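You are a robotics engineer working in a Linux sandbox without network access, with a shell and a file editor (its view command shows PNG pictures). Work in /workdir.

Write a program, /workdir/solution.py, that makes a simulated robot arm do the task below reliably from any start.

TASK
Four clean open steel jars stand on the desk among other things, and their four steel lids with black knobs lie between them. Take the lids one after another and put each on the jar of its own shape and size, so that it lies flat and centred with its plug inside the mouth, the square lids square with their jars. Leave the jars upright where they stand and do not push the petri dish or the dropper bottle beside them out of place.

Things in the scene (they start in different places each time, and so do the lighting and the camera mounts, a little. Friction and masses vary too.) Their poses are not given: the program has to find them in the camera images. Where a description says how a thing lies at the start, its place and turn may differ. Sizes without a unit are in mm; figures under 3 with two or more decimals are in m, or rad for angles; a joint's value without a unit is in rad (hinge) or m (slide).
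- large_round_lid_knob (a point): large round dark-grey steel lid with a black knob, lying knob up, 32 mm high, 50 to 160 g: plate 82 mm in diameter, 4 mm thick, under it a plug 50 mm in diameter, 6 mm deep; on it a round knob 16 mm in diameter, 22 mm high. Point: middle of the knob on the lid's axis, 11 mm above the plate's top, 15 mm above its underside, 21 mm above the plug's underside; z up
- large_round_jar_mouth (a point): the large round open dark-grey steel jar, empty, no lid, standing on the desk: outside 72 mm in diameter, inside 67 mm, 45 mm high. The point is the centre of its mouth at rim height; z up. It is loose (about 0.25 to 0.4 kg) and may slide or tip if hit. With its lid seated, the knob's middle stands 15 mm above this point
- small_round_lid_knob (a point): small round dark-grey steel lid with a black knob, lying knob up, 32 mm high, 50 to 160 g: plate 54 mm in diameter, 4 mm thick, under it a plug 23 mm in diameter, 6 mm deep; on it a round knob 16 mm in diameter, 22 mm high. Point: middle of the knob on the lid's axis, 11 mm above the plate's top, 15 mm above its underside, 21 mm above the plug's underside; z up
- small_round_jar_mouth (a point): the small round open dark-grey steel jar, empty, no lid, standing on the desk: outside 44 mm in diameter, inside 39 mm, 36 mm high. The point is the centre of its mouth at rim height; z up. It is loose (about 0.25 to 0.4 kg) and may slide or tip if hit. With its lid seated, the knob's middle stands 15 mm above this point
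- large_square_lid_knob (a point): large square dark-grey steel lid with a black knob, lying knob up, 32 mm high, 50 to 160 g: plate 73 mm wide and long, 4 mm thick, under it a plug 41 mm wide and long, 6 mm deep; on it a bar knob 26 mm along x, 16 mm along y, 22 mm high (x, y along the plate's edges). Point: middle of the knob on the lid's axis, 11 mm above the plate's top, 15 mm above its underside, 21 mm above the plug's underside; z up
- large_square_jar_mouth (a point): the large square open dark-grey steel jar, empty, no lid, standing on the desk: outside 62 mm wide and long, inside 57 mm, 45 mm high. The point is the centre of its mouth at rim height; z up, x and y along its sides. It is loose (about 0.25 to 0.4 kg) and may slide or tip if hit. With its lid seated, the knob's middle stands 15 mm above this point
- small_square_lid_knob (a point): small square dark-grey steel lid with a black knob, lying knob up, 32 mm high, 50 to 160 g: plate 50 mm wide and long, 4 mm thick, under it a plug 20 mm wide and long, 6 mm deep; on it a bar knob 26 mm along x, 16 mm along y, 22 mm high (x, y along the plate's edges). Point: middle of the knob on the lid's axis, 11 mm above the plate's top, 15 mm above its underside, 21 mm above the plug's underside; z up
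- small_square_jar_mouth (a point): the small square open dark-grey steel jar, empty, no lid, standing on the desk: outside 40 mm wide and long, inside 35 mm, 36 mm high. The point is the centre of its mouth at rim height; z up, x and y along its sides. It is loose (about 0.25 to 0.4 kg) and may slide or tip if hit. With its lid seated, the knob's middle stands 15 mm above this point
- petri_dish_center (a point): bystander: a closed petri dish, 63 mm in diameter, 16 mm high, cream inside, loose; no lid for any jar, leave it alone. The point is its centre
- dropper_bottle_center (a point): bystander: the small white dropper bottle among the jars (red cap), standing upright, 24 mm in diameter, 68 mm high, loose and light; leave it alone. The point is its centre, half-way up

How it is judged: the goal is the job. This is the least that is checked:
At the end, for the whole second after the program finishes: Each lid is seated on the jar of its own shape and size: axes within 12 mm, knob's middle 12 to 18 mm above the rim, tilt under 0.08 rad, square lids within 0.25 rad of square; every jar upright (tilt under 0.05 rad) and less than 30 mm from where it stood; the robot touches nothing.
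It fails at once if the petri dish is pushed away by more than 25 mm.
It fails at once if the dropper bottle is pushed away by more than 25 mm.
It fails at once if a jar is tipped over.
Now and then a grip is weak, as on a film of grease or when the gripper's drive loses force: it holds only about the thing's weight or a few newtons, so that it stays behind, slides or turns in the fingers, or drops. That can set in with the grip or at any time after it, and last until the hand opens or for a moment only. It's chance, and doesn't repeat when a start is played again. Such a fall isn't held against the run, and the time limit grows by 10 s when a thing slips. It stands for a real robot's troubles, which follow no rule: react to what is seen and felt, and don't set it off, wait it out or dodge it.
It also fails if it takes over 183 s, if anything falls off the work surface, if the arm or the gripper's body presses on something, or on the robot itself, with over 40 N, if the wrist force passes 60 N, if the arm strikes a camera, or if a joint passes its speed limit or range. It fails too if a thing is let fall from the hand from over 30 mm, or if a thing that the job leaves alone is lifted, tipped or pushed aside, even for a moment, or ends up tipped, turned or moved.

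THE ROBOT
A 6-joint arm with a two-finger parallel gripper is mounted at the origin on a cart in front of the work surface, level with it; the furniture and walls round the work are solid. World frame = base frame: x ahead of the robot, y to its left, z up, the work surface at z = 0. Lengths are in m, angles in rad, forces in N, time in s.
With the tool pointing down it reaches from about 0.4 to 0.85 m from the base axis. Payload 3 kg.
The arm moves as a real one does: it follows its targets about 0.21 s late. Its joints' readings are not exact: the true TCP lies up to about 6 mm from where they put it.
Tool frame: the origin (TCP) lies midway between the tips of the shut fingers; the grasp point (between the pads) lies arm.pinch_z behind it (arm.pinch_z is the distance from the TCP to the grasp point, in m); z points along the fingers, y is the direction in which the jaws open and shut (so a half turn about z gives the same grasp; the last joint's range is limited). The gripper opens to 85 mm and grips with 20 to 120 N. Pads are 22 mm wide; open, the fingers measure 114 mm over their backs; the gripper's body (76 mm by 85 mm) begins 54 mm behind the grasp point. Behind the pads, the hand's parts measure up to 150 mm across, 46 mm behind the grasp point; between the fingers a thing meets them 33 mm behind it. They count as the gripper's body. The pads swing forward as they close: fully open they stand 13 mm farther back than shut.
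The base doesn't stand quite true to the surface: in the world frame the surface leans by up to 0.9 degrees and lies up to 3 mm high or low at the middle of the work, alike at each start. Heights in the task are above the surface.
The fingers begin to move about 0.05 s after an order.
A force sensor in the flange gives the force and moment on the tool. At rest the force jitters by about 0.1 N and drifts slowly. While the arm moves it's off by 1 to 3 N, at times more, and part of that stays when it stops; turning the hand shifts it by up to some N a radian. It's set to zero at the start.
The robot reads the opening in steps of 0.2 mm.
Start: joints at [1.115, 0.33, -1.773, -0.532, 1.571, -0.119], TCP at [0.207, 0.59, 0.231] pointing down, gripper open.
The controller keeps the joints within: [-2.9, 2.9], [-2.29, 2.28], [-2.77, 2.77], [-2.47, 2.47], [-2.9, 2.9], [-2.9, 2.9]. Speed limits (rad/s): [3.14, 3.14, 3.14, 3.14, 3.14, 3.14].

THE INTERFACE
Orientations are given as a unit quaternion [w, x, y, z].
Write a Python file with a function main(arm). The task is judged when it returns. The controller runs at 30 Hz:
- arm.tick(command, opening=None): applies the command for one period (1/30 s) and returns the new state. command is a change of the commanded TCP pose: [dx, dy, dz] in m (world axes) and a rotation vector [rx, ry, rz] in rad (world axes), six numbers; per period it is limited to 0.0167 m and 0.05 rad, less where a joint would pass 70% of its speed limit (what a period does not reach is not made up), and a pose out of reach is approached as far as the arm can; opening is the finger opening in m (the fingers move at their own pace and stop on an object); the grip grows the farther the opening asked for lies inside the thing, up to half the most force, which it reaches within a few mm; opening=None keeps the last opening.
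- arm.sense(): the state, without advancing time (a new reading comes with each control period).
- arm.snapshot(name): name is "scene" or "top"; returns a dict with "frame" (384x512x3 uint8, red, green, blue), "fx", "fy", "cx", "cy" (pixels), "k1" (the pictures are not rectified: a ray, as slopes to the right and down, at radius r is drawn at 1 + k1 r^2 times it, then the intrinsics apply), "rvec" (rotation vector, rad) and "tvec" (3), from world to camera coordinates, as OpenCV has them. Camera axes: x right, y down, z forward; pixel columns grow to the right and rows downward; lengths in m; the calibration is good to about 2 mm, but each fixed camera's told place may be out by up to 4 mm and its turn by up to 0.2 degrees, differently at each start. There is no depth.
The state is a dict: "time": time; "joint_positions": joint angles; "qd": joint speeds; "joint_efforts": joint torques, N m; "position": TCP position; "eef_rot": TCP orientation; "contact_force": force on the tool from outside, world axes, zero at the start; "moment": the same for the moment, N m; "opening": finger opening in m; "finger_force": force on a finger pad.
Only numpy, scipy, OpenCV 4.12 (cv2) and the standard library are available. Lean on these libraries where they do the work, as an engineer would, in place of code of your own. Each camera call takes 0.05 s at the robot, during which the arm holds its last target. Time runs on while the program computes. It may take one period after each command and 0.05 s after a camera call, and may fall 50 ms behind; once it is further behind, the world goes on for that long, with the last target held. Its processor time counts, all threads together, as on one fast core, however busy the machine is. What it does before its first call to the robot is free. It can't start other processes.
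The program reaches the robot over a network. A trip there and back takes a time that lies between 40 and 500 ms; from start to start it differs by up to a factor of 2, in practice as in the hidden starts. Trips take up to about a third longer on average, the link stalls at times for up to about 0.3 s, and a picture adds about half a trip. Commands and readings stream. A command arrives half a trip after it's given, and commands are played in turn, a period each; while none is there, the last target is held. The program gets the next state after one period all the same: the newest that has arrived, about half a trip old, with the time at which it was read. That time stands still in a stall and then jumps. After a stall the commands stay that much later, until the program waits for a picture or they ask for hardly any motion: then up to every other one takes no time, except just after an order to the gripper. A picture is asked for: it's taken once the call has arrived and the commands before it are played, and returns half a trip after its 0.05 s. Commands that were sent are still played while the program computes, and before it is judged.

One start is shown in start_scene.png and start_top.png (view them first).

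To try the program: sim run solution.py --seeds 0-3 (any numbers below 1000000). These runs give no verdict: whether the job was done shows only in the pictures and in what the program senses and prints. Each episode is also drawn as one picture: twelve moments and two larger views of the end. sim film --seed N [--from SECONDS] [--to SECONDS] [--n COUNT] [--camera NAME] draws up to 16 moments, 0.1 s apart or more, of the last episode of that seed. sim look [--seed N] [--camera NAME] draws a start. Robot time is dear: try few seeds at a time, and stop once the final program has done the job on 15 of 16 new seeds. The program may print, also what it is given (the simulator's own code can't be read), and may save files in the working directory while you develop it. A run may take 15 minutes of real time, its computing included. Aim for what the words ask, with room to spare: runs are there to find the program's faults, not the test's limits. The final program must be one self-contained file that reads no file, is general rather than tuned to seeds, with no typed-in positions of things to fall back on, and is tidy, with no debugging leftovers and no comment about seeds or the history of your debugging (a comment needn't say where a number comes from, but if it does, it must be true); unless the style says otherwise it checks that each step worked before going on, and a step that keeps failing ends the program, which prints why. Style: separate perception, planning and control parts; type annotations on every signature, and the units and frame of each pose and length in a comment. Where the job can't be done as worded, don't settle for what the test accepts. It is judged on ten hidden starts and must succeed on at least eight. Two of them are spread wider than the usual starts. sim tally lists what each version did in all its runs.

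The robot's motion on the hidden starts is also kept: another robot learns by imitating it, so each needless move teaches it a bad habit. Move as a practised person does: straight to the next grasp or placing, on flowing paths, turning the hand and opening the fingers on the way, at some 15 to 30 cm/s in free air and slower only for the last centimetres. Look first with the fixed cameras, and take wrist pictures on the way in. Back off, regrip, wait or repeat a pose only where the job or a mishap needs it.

View /workdir/start_scene.png

View /workdir/start_top.png

```bash
cd /workdir; ls -la; sim --help; sim run --help; sim look --help; sim film --help; nproc; python3 -V; python3 -c "import matplotlib, PIL"
```

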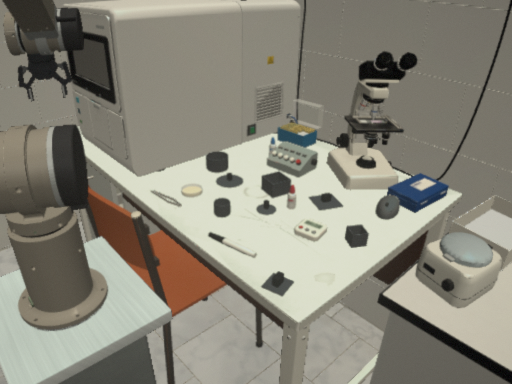

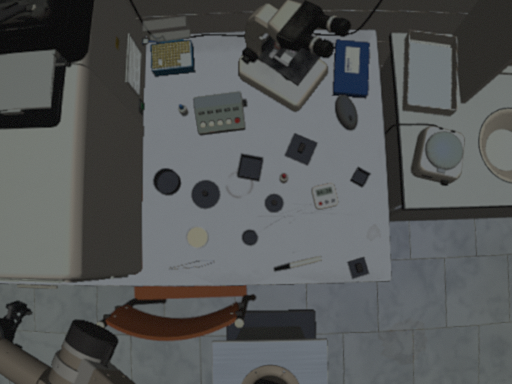

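```text
total 536
drwxr-xr-x  3 agent agent   4096 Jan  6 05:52 .
drwxr-xr-x 23 root  root    4096 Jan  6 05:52 ..
drwxr-xr-x  2 agent agent   4096 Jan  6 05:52 pics
-rw-r--r--  1 agent agent 276959 Jan  1  1970 start_scene.png
-rw-r--r--  1 agent agent 256965 Jan  1  1970 start_top.png
usage: sim [-h] {run,look,film,tally} ...

positional arguments:
  {run,look,film,tally}

options:
  -h, --help            show this help message and exit
usage: sim run [-h] [--seeds SEEDS] [--film] program

positional arguments:
  program

options:
  -h, --help     show this help message and exit
  --seeds SEEDS
  --film
usage: sim look [-h] [--seed SEED] [--camera CAMERA]

options:
  -h, --help       show this help message and exit
  --seed SEED
  --camera CAMERA
usage: sim film [-h] [--seed SEED] [--from START] [--to STOP] [--n N]
                [--camera CAMERA]

options:
  -h, --help       show this help message and exit
  --seed SEED
  --from START
  --to STOP
  --n N
  --camera CAMERA
4
Python 3.13.15
Traceback (most recent call last):
  File "<string>", line 1, in <module>
    import matplotlib, PIL
ModuleNotFoundError: No module named 'matplotlib'
```

```bash
cd /workdir; for s in 0 1 2; do sim look --seed $s; done; sim look --seed 1 --camera top; ls pics; sim tally
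```

```text
picture: /workdir/pics/look_1.png
picture: /workdir/pics/look_2.png
picture: /workdir/pics/look_3.png
picture: /workdir/pics/look_4.png
look_1.png
look_2.png
look_3.png
look_4.png
no runs yet
```

View /workdir/pics/look_1.png

View /workdir/pics/look_2.png

View /workdir/pics/look_4.png

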